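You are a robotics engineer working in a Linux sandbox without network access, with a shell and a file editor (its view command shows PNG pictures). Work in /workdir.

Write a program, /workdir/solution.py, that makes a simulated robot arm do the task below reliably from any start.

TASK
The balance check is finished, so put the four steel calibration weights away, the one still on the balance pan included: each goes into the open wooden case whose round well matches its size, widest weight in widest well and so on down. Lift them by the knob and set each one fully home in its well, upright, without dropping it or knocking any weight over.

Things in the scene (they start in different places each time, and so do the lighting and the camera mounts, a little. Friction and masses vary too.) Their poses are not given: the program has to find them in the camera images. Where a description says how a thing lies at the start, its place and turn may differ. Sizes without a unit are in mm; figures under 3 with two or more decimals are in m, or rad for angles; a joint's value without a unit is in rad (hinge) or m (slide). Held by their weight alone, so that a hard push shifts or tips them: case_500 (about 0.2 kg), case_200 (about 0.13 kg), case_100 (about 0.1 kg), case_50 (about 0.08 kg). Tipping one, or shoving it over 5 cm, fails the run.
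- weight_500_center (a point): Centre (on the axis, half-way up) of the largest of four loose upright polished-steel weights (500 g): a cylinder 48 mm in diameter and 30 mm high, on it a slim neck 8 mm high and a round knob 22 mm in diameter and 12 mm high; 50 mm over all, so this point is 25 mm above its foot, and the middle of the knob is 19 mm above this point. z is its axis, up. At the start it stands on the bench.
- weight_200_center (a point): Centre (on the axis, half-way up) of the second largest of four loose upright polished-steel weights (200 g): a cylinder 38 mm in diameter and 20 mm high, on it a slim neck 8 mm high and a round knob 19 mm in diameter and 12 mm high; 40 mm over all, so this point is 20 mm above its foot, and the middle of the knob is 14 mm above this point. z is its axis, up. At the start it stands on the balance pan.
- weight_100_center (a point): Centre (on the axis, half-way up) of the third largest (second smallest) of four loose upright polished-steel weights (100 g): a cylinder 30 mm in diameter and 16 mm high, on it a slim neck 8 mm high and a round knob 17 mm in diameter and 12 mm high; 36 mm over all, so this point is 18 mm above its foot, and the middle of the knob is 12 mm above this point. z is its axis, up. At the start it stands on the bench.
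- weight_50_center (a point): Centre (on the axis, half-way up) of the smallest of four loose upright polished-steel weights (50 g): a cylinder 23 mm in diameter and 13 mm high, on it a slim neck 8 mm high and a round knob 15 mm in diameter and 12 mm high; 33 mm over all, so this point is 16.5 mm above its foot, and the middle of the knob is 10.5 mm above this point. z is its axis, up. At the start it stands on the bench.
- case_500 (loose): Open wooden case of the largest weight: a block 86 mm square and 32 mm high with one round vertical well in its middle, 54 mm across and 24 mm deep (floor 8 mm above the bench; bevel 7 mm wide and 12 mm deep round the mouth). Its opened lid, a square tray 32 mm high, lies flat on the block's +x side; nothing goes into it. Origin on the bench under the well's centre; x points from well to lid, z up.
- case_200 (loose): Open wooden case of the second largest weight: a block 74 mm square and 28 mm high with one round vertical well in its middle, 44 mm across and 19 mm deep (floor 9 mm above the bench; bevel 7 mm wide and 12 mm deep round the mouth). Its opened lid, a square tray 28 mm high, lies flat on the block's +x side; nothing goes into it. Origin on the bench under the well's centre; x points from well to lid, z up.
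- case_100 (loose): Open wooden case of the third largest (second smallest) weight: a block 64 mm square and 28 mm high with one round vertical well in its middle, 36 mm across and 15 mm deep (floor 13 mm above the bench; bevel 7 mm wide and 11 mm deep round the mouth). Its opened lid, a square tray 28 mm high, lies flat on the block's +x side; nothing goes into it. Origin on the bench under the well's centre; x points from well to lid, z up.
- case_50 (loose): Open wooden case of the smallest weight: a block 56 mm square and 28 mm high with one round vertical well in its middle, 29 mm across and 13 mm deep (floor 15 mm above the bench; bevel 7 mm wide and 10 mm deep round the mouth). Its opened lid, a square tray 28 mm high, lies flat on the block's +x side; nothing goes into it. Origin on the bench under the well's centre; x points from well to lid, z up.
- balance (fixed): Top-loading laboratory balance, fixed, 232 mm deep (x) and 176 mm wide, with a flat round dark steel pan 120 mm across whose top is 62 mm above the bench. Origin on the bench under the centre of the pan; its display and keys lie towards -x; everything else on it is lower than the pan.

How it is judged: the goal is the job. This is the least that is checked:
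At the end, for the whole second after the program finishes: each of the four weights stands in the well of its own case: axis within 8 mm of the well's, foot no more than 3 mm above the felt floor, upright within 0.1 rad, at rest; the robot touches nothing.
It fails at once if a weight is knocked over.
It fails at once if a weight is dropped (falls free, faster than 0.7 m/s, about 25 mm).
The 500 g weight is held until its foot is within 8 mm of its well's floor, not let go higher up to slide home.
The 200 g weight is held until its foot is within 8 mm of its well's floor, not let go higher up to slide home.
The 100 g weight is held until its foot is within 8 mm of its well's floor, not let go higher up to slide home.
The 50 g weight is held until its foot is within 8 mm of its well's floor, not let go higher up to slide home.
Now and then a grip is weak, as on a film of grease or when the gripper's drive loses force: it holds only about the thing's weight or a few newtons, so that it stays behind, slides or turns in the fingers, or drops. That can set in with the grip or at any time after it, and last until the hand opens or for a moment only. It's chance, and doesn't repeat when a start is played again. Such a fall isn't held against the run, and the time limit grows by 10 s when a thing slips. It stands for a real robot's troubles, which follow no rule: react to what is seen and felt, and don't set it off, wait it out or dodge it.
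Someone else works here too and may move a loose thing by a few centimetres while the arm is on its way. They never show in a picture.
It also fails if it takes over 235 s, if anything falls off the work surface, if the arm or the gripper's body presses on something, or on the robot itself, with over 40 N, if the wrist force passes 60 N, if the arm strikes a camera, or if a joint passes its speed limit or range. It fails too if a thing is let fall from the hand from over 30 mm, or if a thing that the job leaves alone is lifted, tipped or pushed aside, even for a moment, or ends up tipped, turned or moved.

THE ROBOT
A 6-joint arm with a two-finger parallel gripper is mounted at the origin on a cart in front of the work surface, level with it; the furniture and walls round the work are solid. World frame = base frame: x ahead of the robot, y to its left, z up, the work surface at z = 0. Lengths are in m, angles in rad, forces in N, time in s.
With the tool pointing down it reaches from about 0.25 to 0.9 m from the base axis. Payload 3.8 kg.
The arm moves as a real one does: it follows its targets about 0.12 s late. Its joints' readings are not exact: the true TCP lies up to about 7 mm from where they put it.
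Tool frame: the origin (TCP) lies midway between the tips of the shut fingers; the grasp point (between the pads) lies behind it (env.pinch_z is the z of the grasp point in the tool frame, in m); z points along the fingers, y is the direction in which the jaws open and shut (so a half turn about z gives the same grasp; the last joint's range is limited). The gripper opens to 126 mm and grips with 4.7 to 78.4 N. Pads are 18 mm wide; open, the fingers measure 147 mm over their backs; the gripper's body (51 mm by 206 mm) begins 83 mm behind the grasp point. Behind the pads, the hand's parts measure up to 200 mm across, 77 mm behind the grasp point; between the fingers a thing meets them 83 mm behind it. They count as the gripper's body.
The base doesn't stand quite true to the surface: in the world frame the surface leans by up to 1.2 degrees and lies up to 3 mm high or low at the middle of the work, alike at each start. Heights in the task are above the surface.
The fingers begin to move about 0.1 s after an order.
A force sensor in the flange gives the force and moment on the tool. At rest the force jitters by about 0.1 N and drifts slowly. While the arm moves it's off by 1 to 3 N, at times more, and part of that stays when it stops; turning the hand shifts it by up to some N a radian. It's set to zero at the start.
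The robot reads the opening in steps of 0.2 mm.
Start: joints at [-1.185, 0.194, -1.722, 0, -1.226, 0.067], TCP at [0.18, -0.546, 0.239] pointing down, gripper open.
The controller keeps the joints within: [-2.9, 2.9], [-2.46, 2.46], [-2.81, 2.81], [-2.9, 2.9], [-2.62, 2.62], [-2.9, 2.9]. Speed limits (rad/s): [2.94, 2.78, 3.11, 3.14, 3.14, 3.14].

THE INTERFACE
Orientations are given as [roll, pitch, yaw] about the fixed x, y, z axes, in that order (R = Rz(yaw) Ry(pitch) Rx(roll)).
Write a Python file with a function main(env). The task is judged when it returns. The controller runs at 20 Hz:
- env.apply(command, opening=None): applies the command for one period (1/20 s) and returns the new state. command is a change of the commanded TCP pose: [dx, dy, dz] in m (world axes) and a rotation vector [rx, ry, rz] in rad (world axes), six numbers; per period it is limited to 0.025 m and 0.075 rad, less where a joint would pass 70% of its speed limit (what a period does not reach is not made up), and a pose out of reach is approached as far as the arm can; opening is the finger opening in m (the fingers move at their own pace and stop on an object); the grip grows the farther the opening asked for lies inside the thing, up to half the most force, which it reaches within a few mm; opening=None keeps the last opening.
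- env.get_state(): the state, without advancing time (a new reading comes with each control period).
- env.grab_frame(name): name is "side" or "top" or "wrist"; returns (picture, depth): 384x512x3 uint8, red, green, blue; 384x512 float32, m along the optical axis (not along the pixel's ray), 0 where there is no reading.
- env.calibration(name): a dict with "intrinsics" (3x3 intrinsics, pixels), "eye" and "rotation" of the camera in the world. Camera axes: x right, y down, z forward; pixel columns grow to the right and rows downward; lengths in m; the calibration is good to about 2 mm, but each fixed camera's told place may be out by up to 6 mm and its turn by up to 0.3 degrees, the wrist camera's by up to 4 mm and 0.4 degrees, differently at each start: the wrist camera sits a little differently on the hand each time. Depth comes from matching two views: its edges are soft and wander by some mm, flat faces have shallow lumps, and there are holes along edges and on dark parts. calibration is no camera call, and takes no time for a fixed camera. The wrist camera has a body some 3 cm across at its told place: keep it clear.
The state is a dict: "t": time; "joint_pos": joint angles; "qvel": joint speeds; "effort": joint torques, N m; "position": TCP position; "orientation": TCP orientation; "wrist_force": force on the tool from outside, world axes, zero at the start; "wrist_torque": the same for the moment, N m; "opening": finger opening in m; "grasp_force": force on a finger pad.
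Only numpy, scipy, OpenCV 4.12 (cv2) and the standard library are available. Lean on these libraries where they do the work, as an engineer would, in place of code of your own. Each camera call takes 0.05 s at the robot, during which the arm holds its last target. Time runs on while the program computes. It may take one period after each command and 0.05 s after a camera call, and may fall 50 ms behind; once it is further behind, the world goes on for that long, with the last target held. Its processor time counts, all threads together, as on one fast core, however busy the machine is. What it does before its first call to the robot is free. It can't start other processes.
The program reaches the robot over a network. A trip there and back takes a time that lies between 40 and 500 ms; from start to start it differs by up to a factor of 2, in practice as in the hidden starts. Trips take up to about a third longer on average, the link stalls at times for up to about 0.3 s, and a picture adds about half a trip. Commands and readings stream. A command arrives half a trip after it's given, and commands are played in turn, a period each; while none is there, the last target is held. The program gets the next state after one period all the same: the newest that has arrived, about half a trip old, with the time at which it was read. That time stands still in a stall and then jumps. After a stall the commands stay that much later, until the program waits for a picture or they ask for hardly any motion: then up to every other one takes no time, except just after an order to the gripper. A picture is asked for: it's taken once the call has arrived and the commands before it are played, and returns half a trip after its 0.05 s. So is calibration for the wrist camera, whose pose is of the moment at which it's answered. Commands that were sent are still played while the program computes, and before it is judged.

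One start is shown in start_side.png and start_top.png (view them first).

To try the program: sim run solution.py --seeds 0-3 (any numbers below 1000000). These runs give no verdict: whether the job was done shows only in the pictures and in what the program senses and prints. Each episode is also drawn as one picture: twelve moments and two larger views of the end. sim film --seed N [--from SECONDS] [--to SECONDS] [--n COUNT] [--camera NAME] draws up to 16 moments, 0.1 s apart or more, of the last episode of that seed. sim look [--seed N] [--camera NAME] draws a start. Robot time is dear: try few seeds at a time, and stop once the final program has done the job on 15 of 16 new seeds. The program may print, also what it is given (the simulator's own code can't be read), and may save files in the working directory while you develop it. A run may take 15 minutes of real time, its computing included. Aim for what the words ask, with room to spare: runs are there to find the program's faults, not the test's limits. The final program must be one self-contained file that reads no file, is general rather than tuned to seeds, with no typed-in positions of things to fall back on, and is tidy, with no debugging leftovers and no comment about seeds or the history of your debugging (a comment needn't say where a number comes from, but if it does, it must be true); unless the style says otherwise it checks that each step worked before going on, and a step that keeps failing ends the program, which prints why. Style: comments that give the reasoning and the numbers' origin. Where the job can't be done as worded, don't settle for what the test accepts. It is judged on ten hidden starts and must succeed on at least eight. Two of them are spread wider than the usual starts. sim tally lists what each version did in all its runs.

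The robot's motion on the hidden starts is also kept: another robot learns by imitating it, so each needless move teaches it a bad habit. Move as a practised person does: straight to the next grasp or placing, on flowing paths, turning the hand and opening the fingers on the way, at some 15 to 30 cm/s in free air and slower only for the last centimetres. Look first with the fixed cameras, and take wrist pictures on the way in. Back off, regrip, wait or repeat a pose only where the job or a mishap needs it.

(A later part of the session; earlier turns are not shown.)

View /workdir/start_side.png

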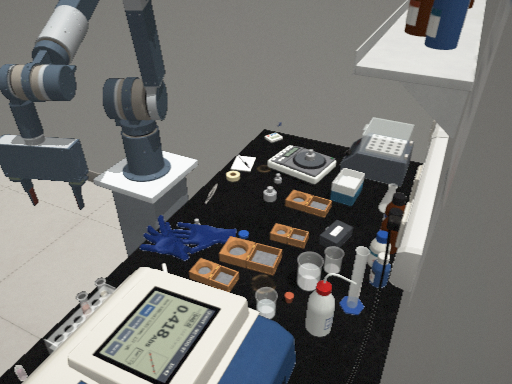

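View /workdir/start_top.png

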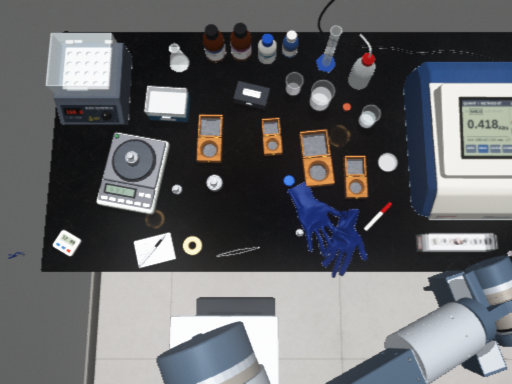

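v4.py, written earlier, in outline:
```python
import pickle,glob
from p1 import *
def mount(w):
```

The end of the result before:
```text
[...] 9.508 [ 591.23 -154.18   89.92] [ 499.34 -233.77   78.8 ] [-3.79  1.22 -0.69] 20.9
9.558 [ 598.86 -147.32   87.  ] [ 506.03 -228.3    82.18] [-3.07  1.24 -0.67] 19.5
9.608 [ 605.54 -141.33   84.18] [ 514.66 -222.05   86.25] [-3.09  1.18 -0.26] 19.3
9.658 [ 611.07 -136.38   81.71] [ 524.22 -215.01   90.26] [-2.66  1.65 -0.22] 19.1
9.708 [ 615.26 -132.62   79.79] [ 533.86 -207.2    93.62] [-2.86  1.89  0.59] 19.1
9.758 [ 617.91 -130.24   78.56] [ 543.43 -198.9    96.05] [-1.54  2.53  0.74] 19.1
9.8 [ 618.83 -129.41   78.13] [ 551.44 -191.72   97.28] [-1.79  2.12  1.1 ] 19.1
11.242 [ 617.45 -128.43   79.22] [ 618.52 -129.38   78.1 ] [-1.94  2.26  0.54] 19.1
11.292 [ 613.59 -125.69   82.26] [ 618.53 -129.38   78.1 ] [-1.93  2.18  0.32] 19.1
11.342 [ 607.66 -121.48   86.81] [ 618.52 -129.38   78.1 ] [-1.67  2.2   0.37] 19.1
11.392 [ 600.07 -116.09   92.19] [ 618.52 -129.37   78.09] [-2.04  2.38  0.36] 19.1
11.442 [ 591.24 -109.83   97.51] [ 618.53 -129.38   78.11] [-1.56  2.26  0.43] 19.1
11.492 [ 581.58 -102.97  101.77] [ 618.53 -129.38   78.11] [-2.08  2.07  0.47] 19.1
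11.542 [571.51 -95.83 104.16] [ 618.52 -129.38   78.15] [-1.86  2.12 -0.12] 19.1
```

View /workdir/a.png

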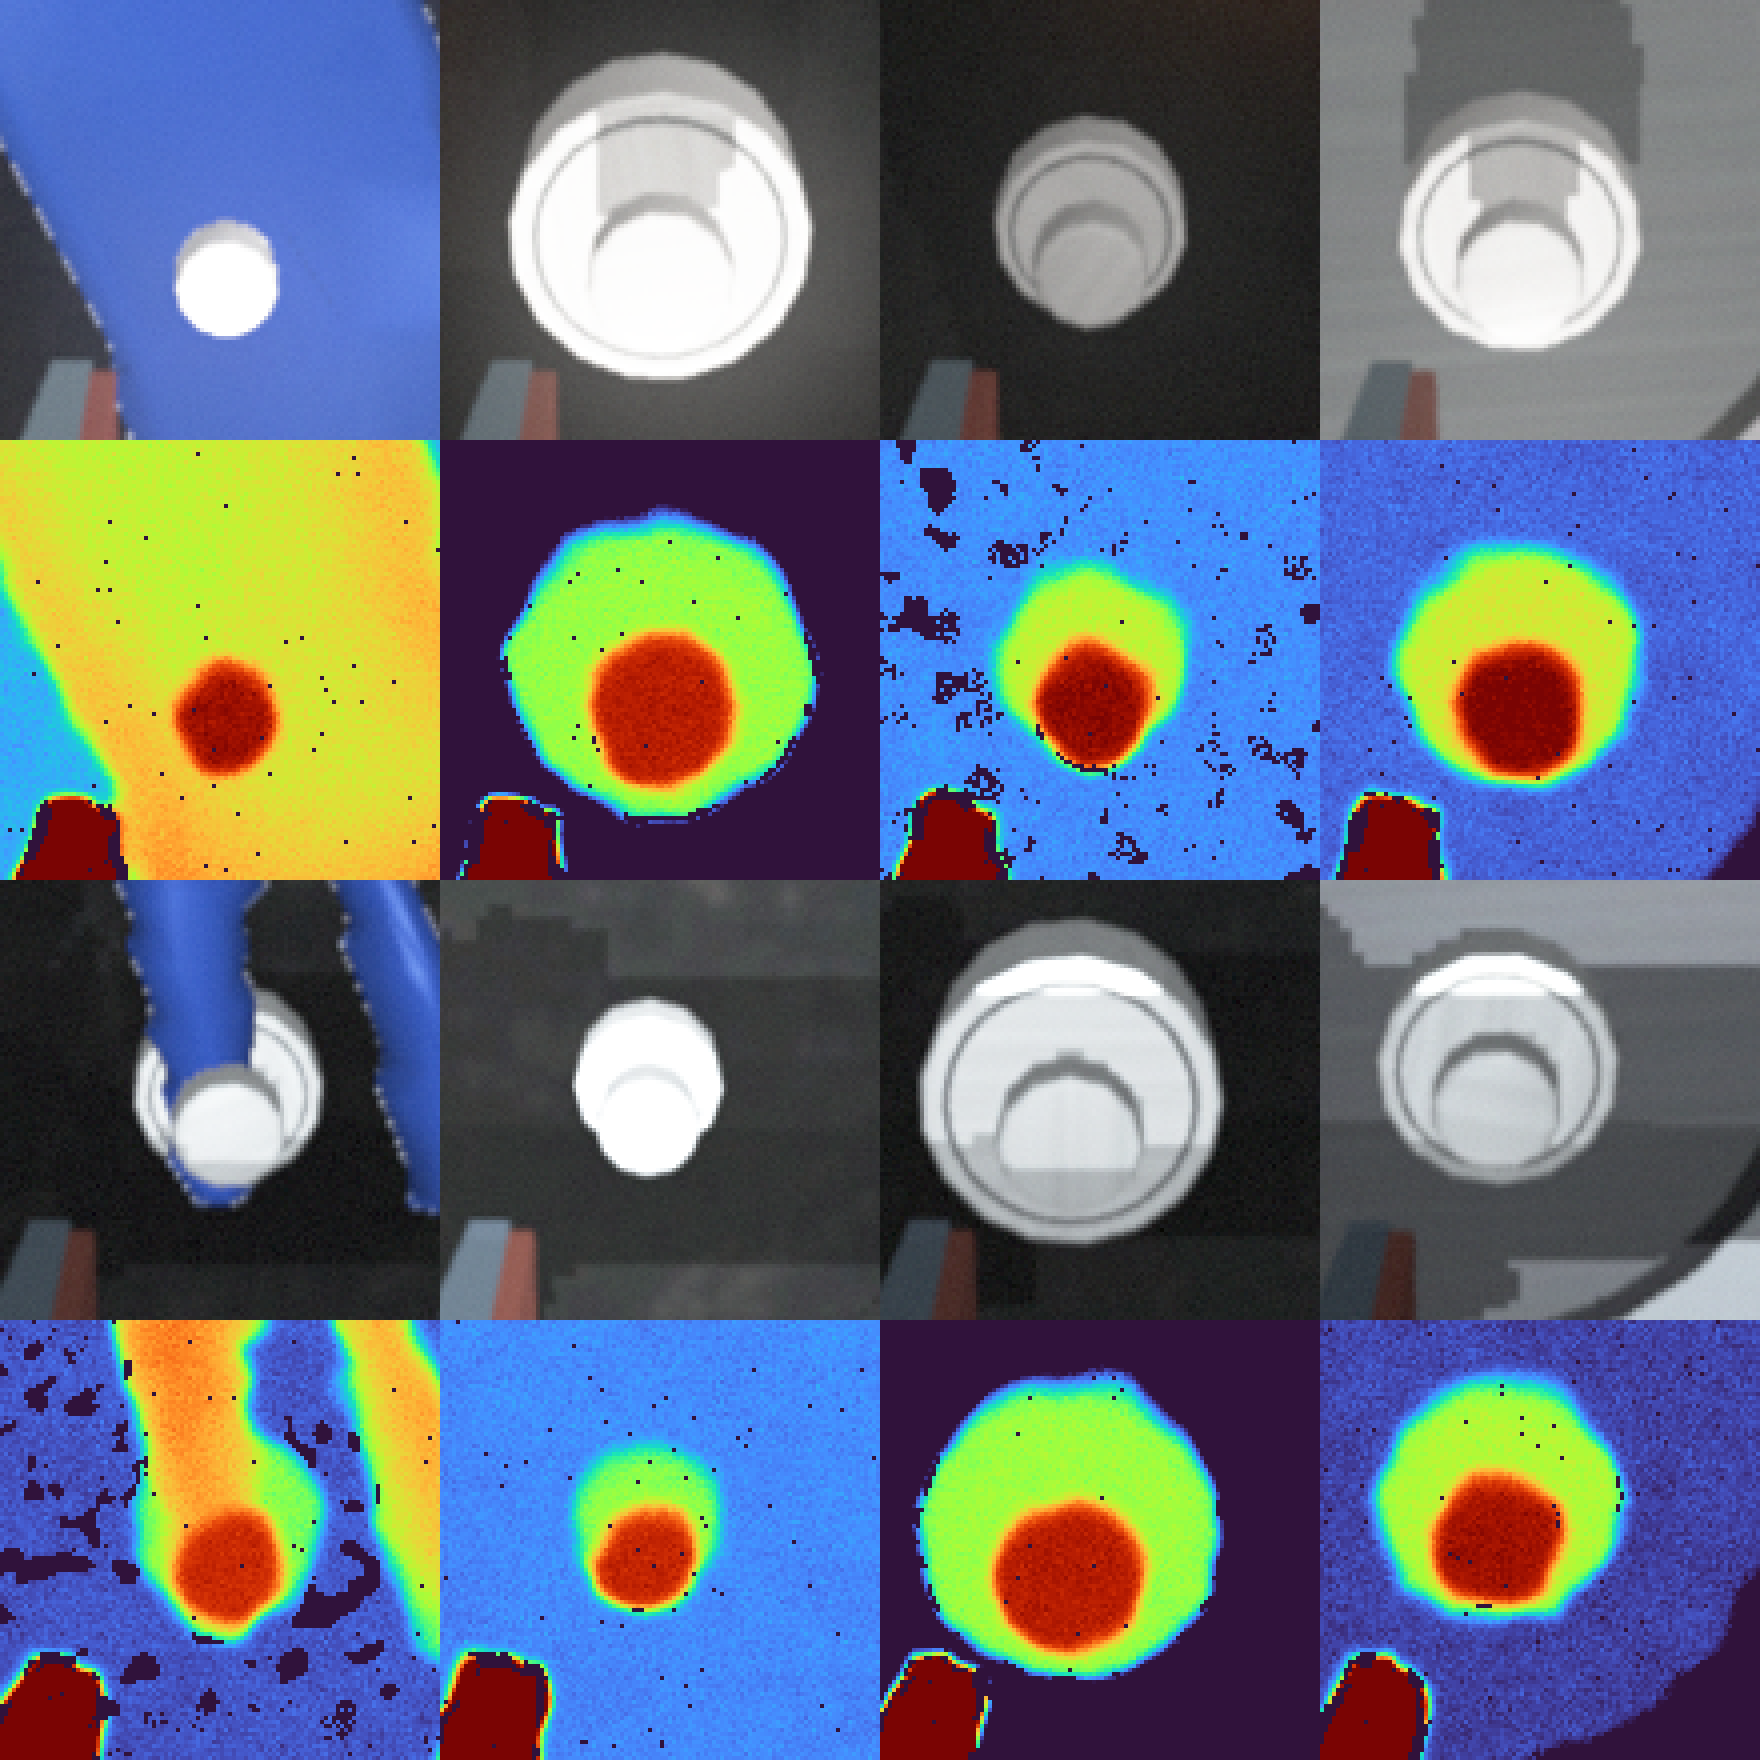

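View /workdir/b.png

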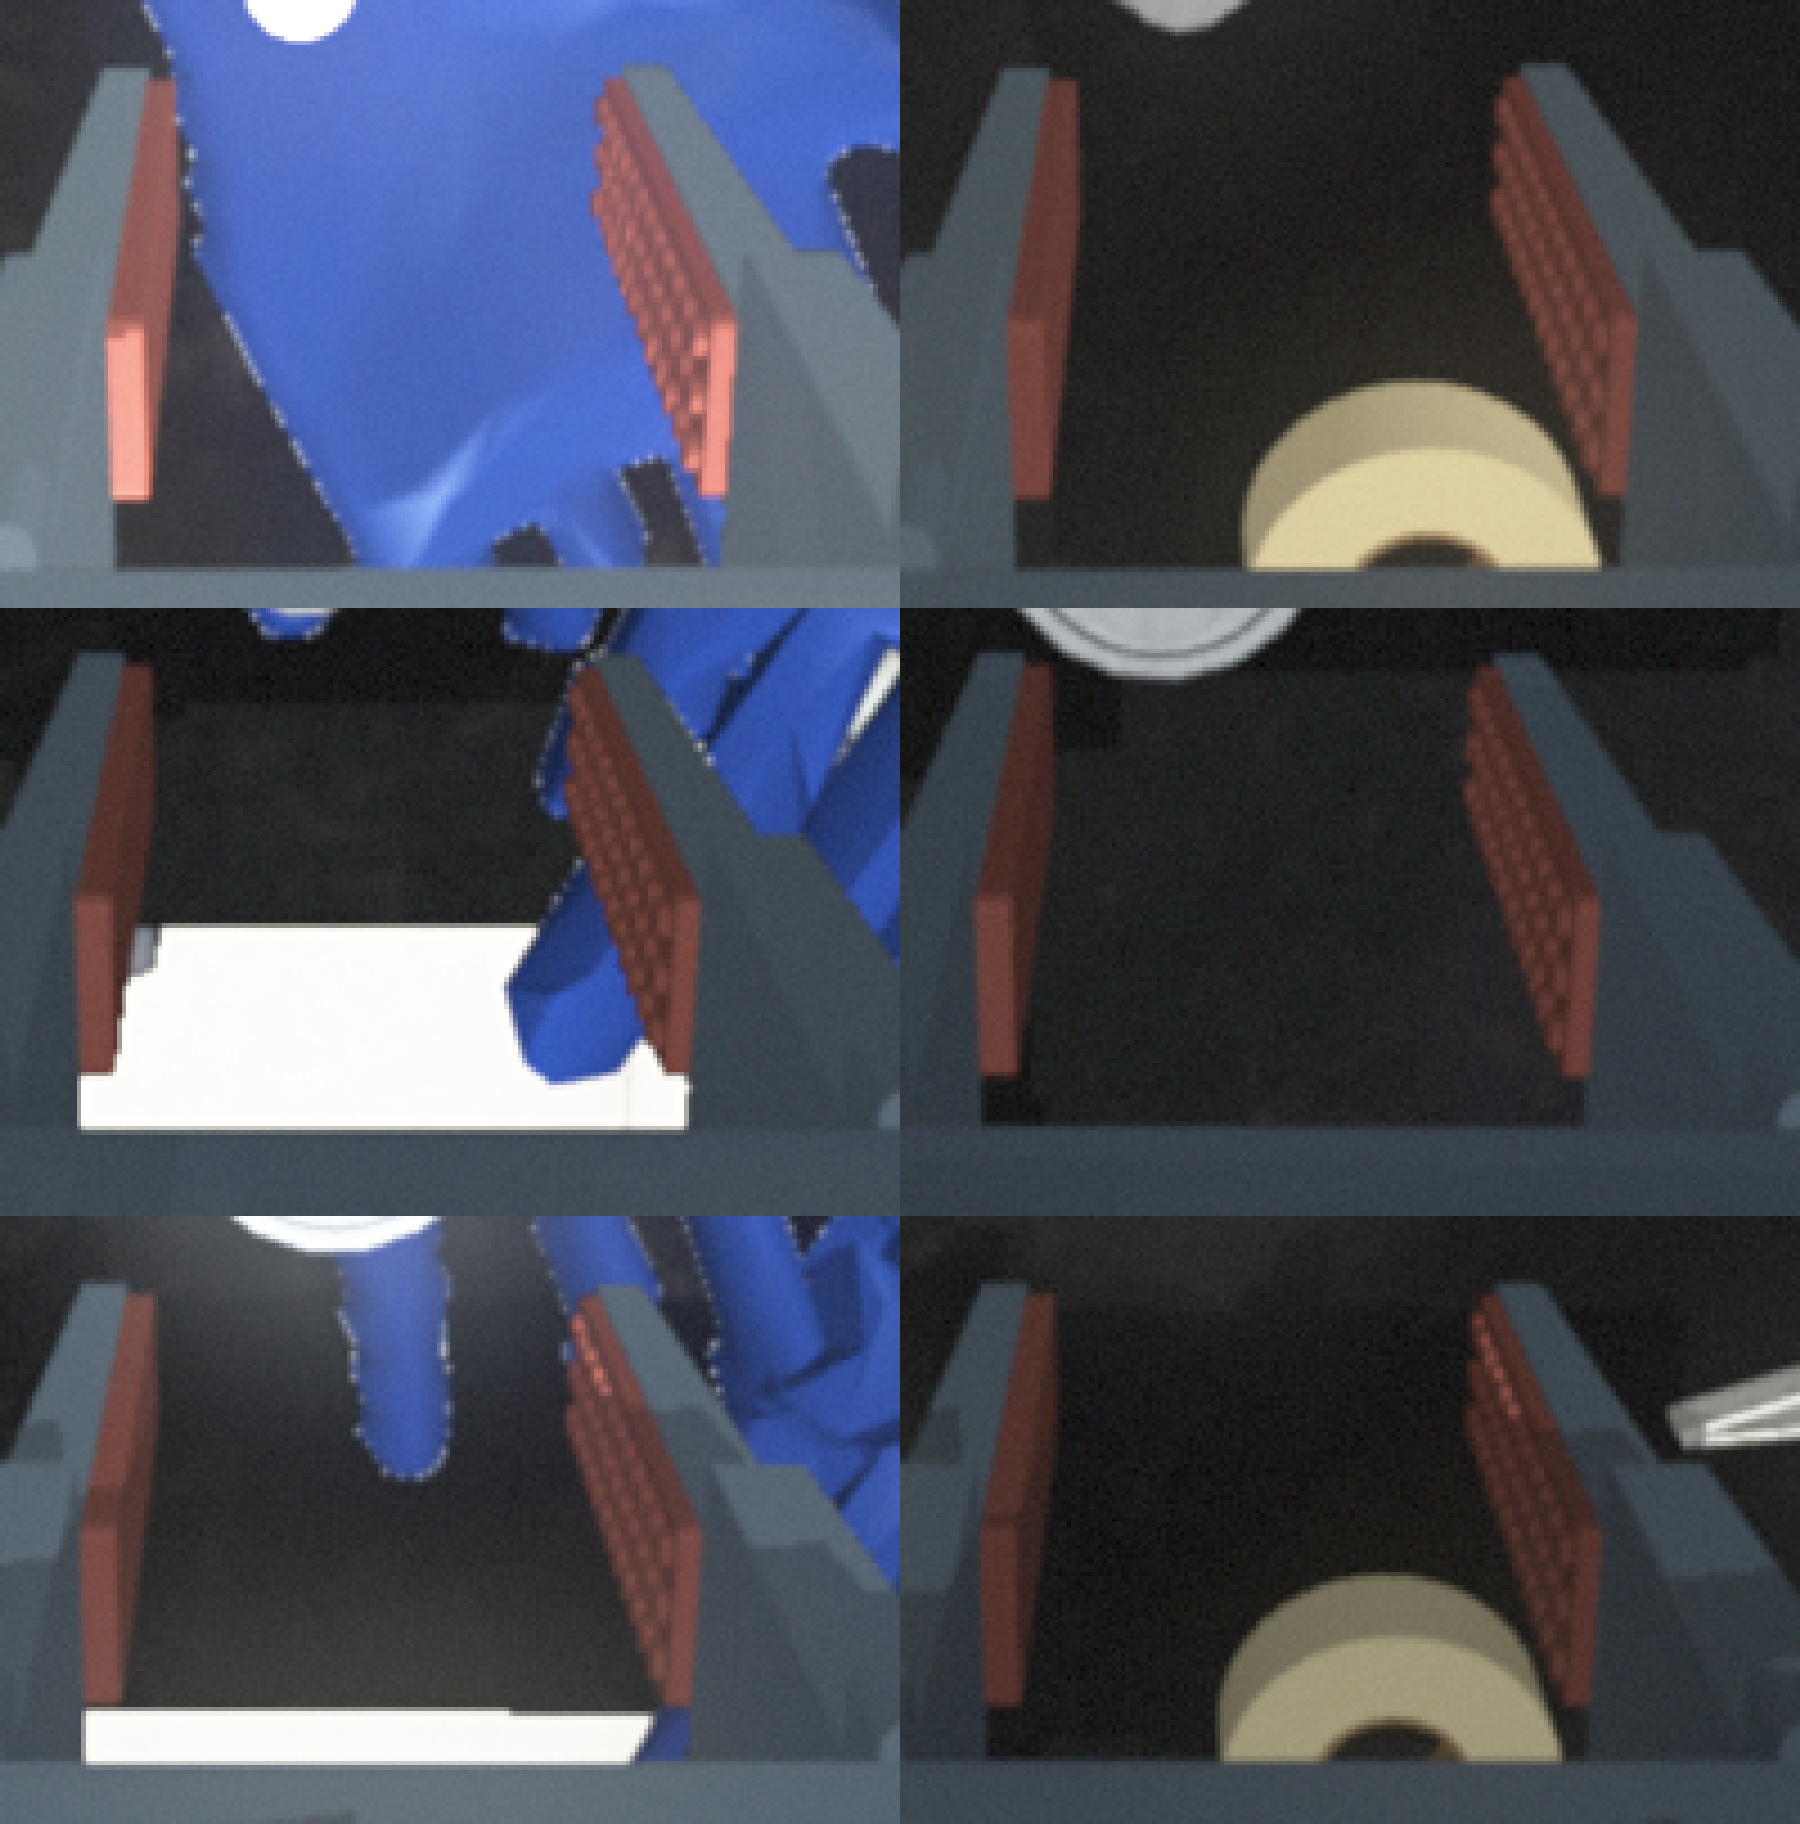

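```bash
cd /workdir; cat > v5.py <<'E'
from v4 import *
F=sorted(glob.glob('data/c_*.pkl'))[:12]
Ds=[];ims=[]
for f in F:
    d=pickle.load(open(f,'rb'));t,Rm=mount(dict(s0=d['s'],wc=d['wrist'][1]))
    v=View(d['wrist'][0],d['wrist'][1]['intrinsics'],t,Rm)
    rgb=v.rgb.astype(int);red=(rgb[...,0]>1.35*rgb[...,1])&(rgb[...,0]>1.35*rgb[...,2])&(rgb[...,0]>25)
    red[:225]=0
    bl=sorted(blobs(red,300),key=lambda p:p[:,0].mean());print([len(b) for b in bl])
    Ds.append((v,bl));im=v.rgb[...,::-1].copy()
    for b in bl:cv2.polylines(im,[cv2.convexHull(b.astype('i4'))],True,(0,255,0))
    ims.append(cv2.resize(np.hstack([im[225:360,95:180],im[225:360,400:485]]),None,fx=2.8,fy=2.8,interpolation=0))
cv2.imwrite('a.png',np.vstack([np.hstack(ims[i:i+4]) for i in (0,4,8)]))
ang=np.linspace(0,2*np.pi,24,endpoint=False);dirs=np.stack([np.cos(ang),np.sin(ang)])
def res(v,bl,off,g):
    r=[]
    for b,sg in zip(bl,(-1,1)):
        C=np.array(list(itertools.product((-g[0],g[0]),(sg*(63.1+g[1]),sg*(63.1+g[2])),(g[3],g[4]))))/1000
        r.append((v.project(C-off/1000)@dirs).max(0)-(b@dirs).max(0)-.3)
    return np.concatenate(r)
def tot(x):
    o=x[5:].reshape(-1,3);return np.concatenate([res(v,bl,o[i],x[:5]) for i,(v,bl) in enumerate(Ds)]+[o.ravel()*.15])
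r=optimize.least_squares(tot,np.r_[9,0,3,-48,-1,np.zeros(36)],loss='soft_l1',f_scale=.5);print(r.x[:5],np.std(r.fun));o=r.x[5:].reshape(-1,3)
for i,(v,bl) in enumerate(Ds):
    v.eye=v.eye+o[i]/1000;P=v.cloud();ys=[]
    for b in bl:
        m=np.zeros((384,512),'u1');m[b[:,1],b[:,0]]=1;m=cv2.erode(m,np.ones((9,9)))>0;ys.append(np.nanmedian(P[m][:,1])*1e3)
    print(o[i],np.linalg.norm(o[i]).round(1),np.round(ys,2),res(v,bl,o[i]*0,r.x[:5]).std().round(2))
# obstacles
d=pickle.load(open(F[0],'rb'));fr,c=d['top'];top=Overview(View(fr,c['intrinsics'],c['eye'],euler_matrix(c['rotation'])))
P=top.points;ys=np.arange(.5,-.75,-.04);print('    ',*['%4d'%(y*100) for y in ys])
for x in np.arange(.92,.2,-.04):
    print('%.2f'%x,*['%4d'%(1000*np.percentile(np.r_[0,top.height[(abs(P[...,0]-x)<.02)&(abs(P[...,1]-y)<.02)]],97)) for y in ys])
E
python3 v5.py
```

View /workdir/a.png

```text
[2001, 2485]
[2150, 725]
[2071, 2493]
[1967, 2376]
[1816, 1815]
[1948, 2400]
[2095, 2575]
[2029, 2366]
[2125, 2425]
[1588, 1570]
[2033, 2275]
[1951, 2421]
[  8.02  -0.16   2.29 -51.16  -4.53] 5.539167958741089
[ 1.31 -0.43  0.77] 1.6 [-62.72  63.63] 1.0
[1.02 3.25 0.36] 3.4 [-63.16    nan] 15.79
[-1.13  0.64  1.34] 1.9 [-62.85  63.49] 0.95
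[ 2.02 -0.07 -0.47] 2.1 [-63.37  62.97] 0.57
[-1.41  0.5  -3.01] 3.4 [-63.53  63.3 ] 3.67
[-3.81 -0.3  -1.64] 4.2 [-62.63  63.19] 0.58
[-0.87 -0.49  2.87] 3.0 [-62.86  63.48] 0.95
[-0.82  1.65  0.79] 2.0 [-64.11  63.94] 0.93
[-0.02  1.87  0.94] 2.1 [-63.76  63.6 ] 0.78
[-0.55 -1.02  0.87] 1.4 [-62.5   63.09] 6.85
[ 1.32  3.18 -2.07] 4.0 [-63.08  63.37] 0.94
[ 2.24 -0.67 -1.18] 2.6 [-62.99  63.54] 0.41
       50   46   42   38   34   30   26   22   18   14   10    6    2   -1   -5   -9  -13  -17  -21  -25  -29  -33  -37  -41  -45  -49  -53  -57  -61  -65  -69  -73
0.92  190  191  191  191  188   97    3    0   12    6    4    1    2    4    1    0    1   16   51   28   12   15   63  162  145   28    1   34  102    0  130  135
0.88  191  193  192  192  189  108   31   28   37   37    2    1    4   28   37   33   29   37   50   38   74   66   78  156  118    5    2  160  172  178  178  175
0.84  194  193  192  191  191  112   69   79   79   81   15   19   17   31   39   42   40   14   39   62   65   70    7    4   10    2    3  174  185  185  184  182
0.80  188  189  190  191  187  108   68   83   80   85   16   12   16    7   33   35   15    3    5   66   66   51   22   31   53   30    2  189  232  233  230  230
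0.76   89   92   94   96   93   76   58   76   77   81   22   32   35    5    6    6    6    5    6   18   16   12    9   43   49   52    2  213  231  236  232  235
0.72    5    5   56   23   12   14   12    5    4    6   22   25   31    3    4    6    1    5    7   19   14   10    2    5   26    5    3  213  228  227  229  226
0.68    9    9    7    7   54   58   58   51   32    7   15   27   27    2    8   15   19   13    9   27   30    3    3    5    2    3    3  191  226  225  224  222
0.64    5    5    3   18   61   70   76   60   54    5    6    4    7    6    3    7   15   13   16   27   22    6    2    7    8   16   13  190  224  221  220  218
0.60    3    2    1   26   62   77   97   64   57    2    5    6    4   11    6   11   34   35   24    3    1    3    9    6    4   14   12  203  221  215  216  216
0.56    2    3    4   45   59   64   66   62   54    5    6    5    4   24   11   13   34   33   24   11    3    2   14    6    8   11    2  205  214  213  215  212
0.52    3    3    6   49   57   56   59   56   46    4    5   20    1   42   20   11   33   30   28   21   16    9    6    5   19   19    4  190  203  199  204  202
0.48    5    5    6   46   52   53   54   53   13    5    6    2    3   48   24    6   10    9   21   25   25   21   31   17   29   23    5  174  184  182  184  185
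0.44   10   20   13    2   11   36   47   47    5    5   10    4    2    5    5    4    7    6   22   35   34   37   43   22   26   26    6  139  149  143  143  142
0.40   16   19   15    7    8    2    5   11   13   10   19   18    5    4    3    3    6    3    4   30   22   48   44   25    8    5    6   46   67   66   72   63
0.36    3    3    4    7    5    7    9   13   12    7   10    4    5    8    6    4    5    4    5   24   42   50   52   40    7    5    5   56   91   68  100   73
0.32    5    7    6    5    6    7   13   13   10    5    6    6    7    9    7    3    2    7    2    3   56   37   37   39    6    1    5    6    5    5    2    6
0.28    0    2    2    3    0    0    7    7   -1    0    0    0    4    3    3   -2   -4   -7    1    4   47   32   21    0  609  611  450    0    2   21   80   46
0.24 -763 -778 -779 -779 -787 -794 -792 -789 -789 -779 -771 -786 -765 -774 -782 -773 -775 -794 -759 -754 -760 -699  646  653  645  604  457 -793 -405  -91 -261 -285
numpy/lib/_nanfunctions_impl.py:1214: RuntimeWarning: Mean of empty slice
  return np.nanmean(a, axis, out=out, keepdims=keepdims)
```

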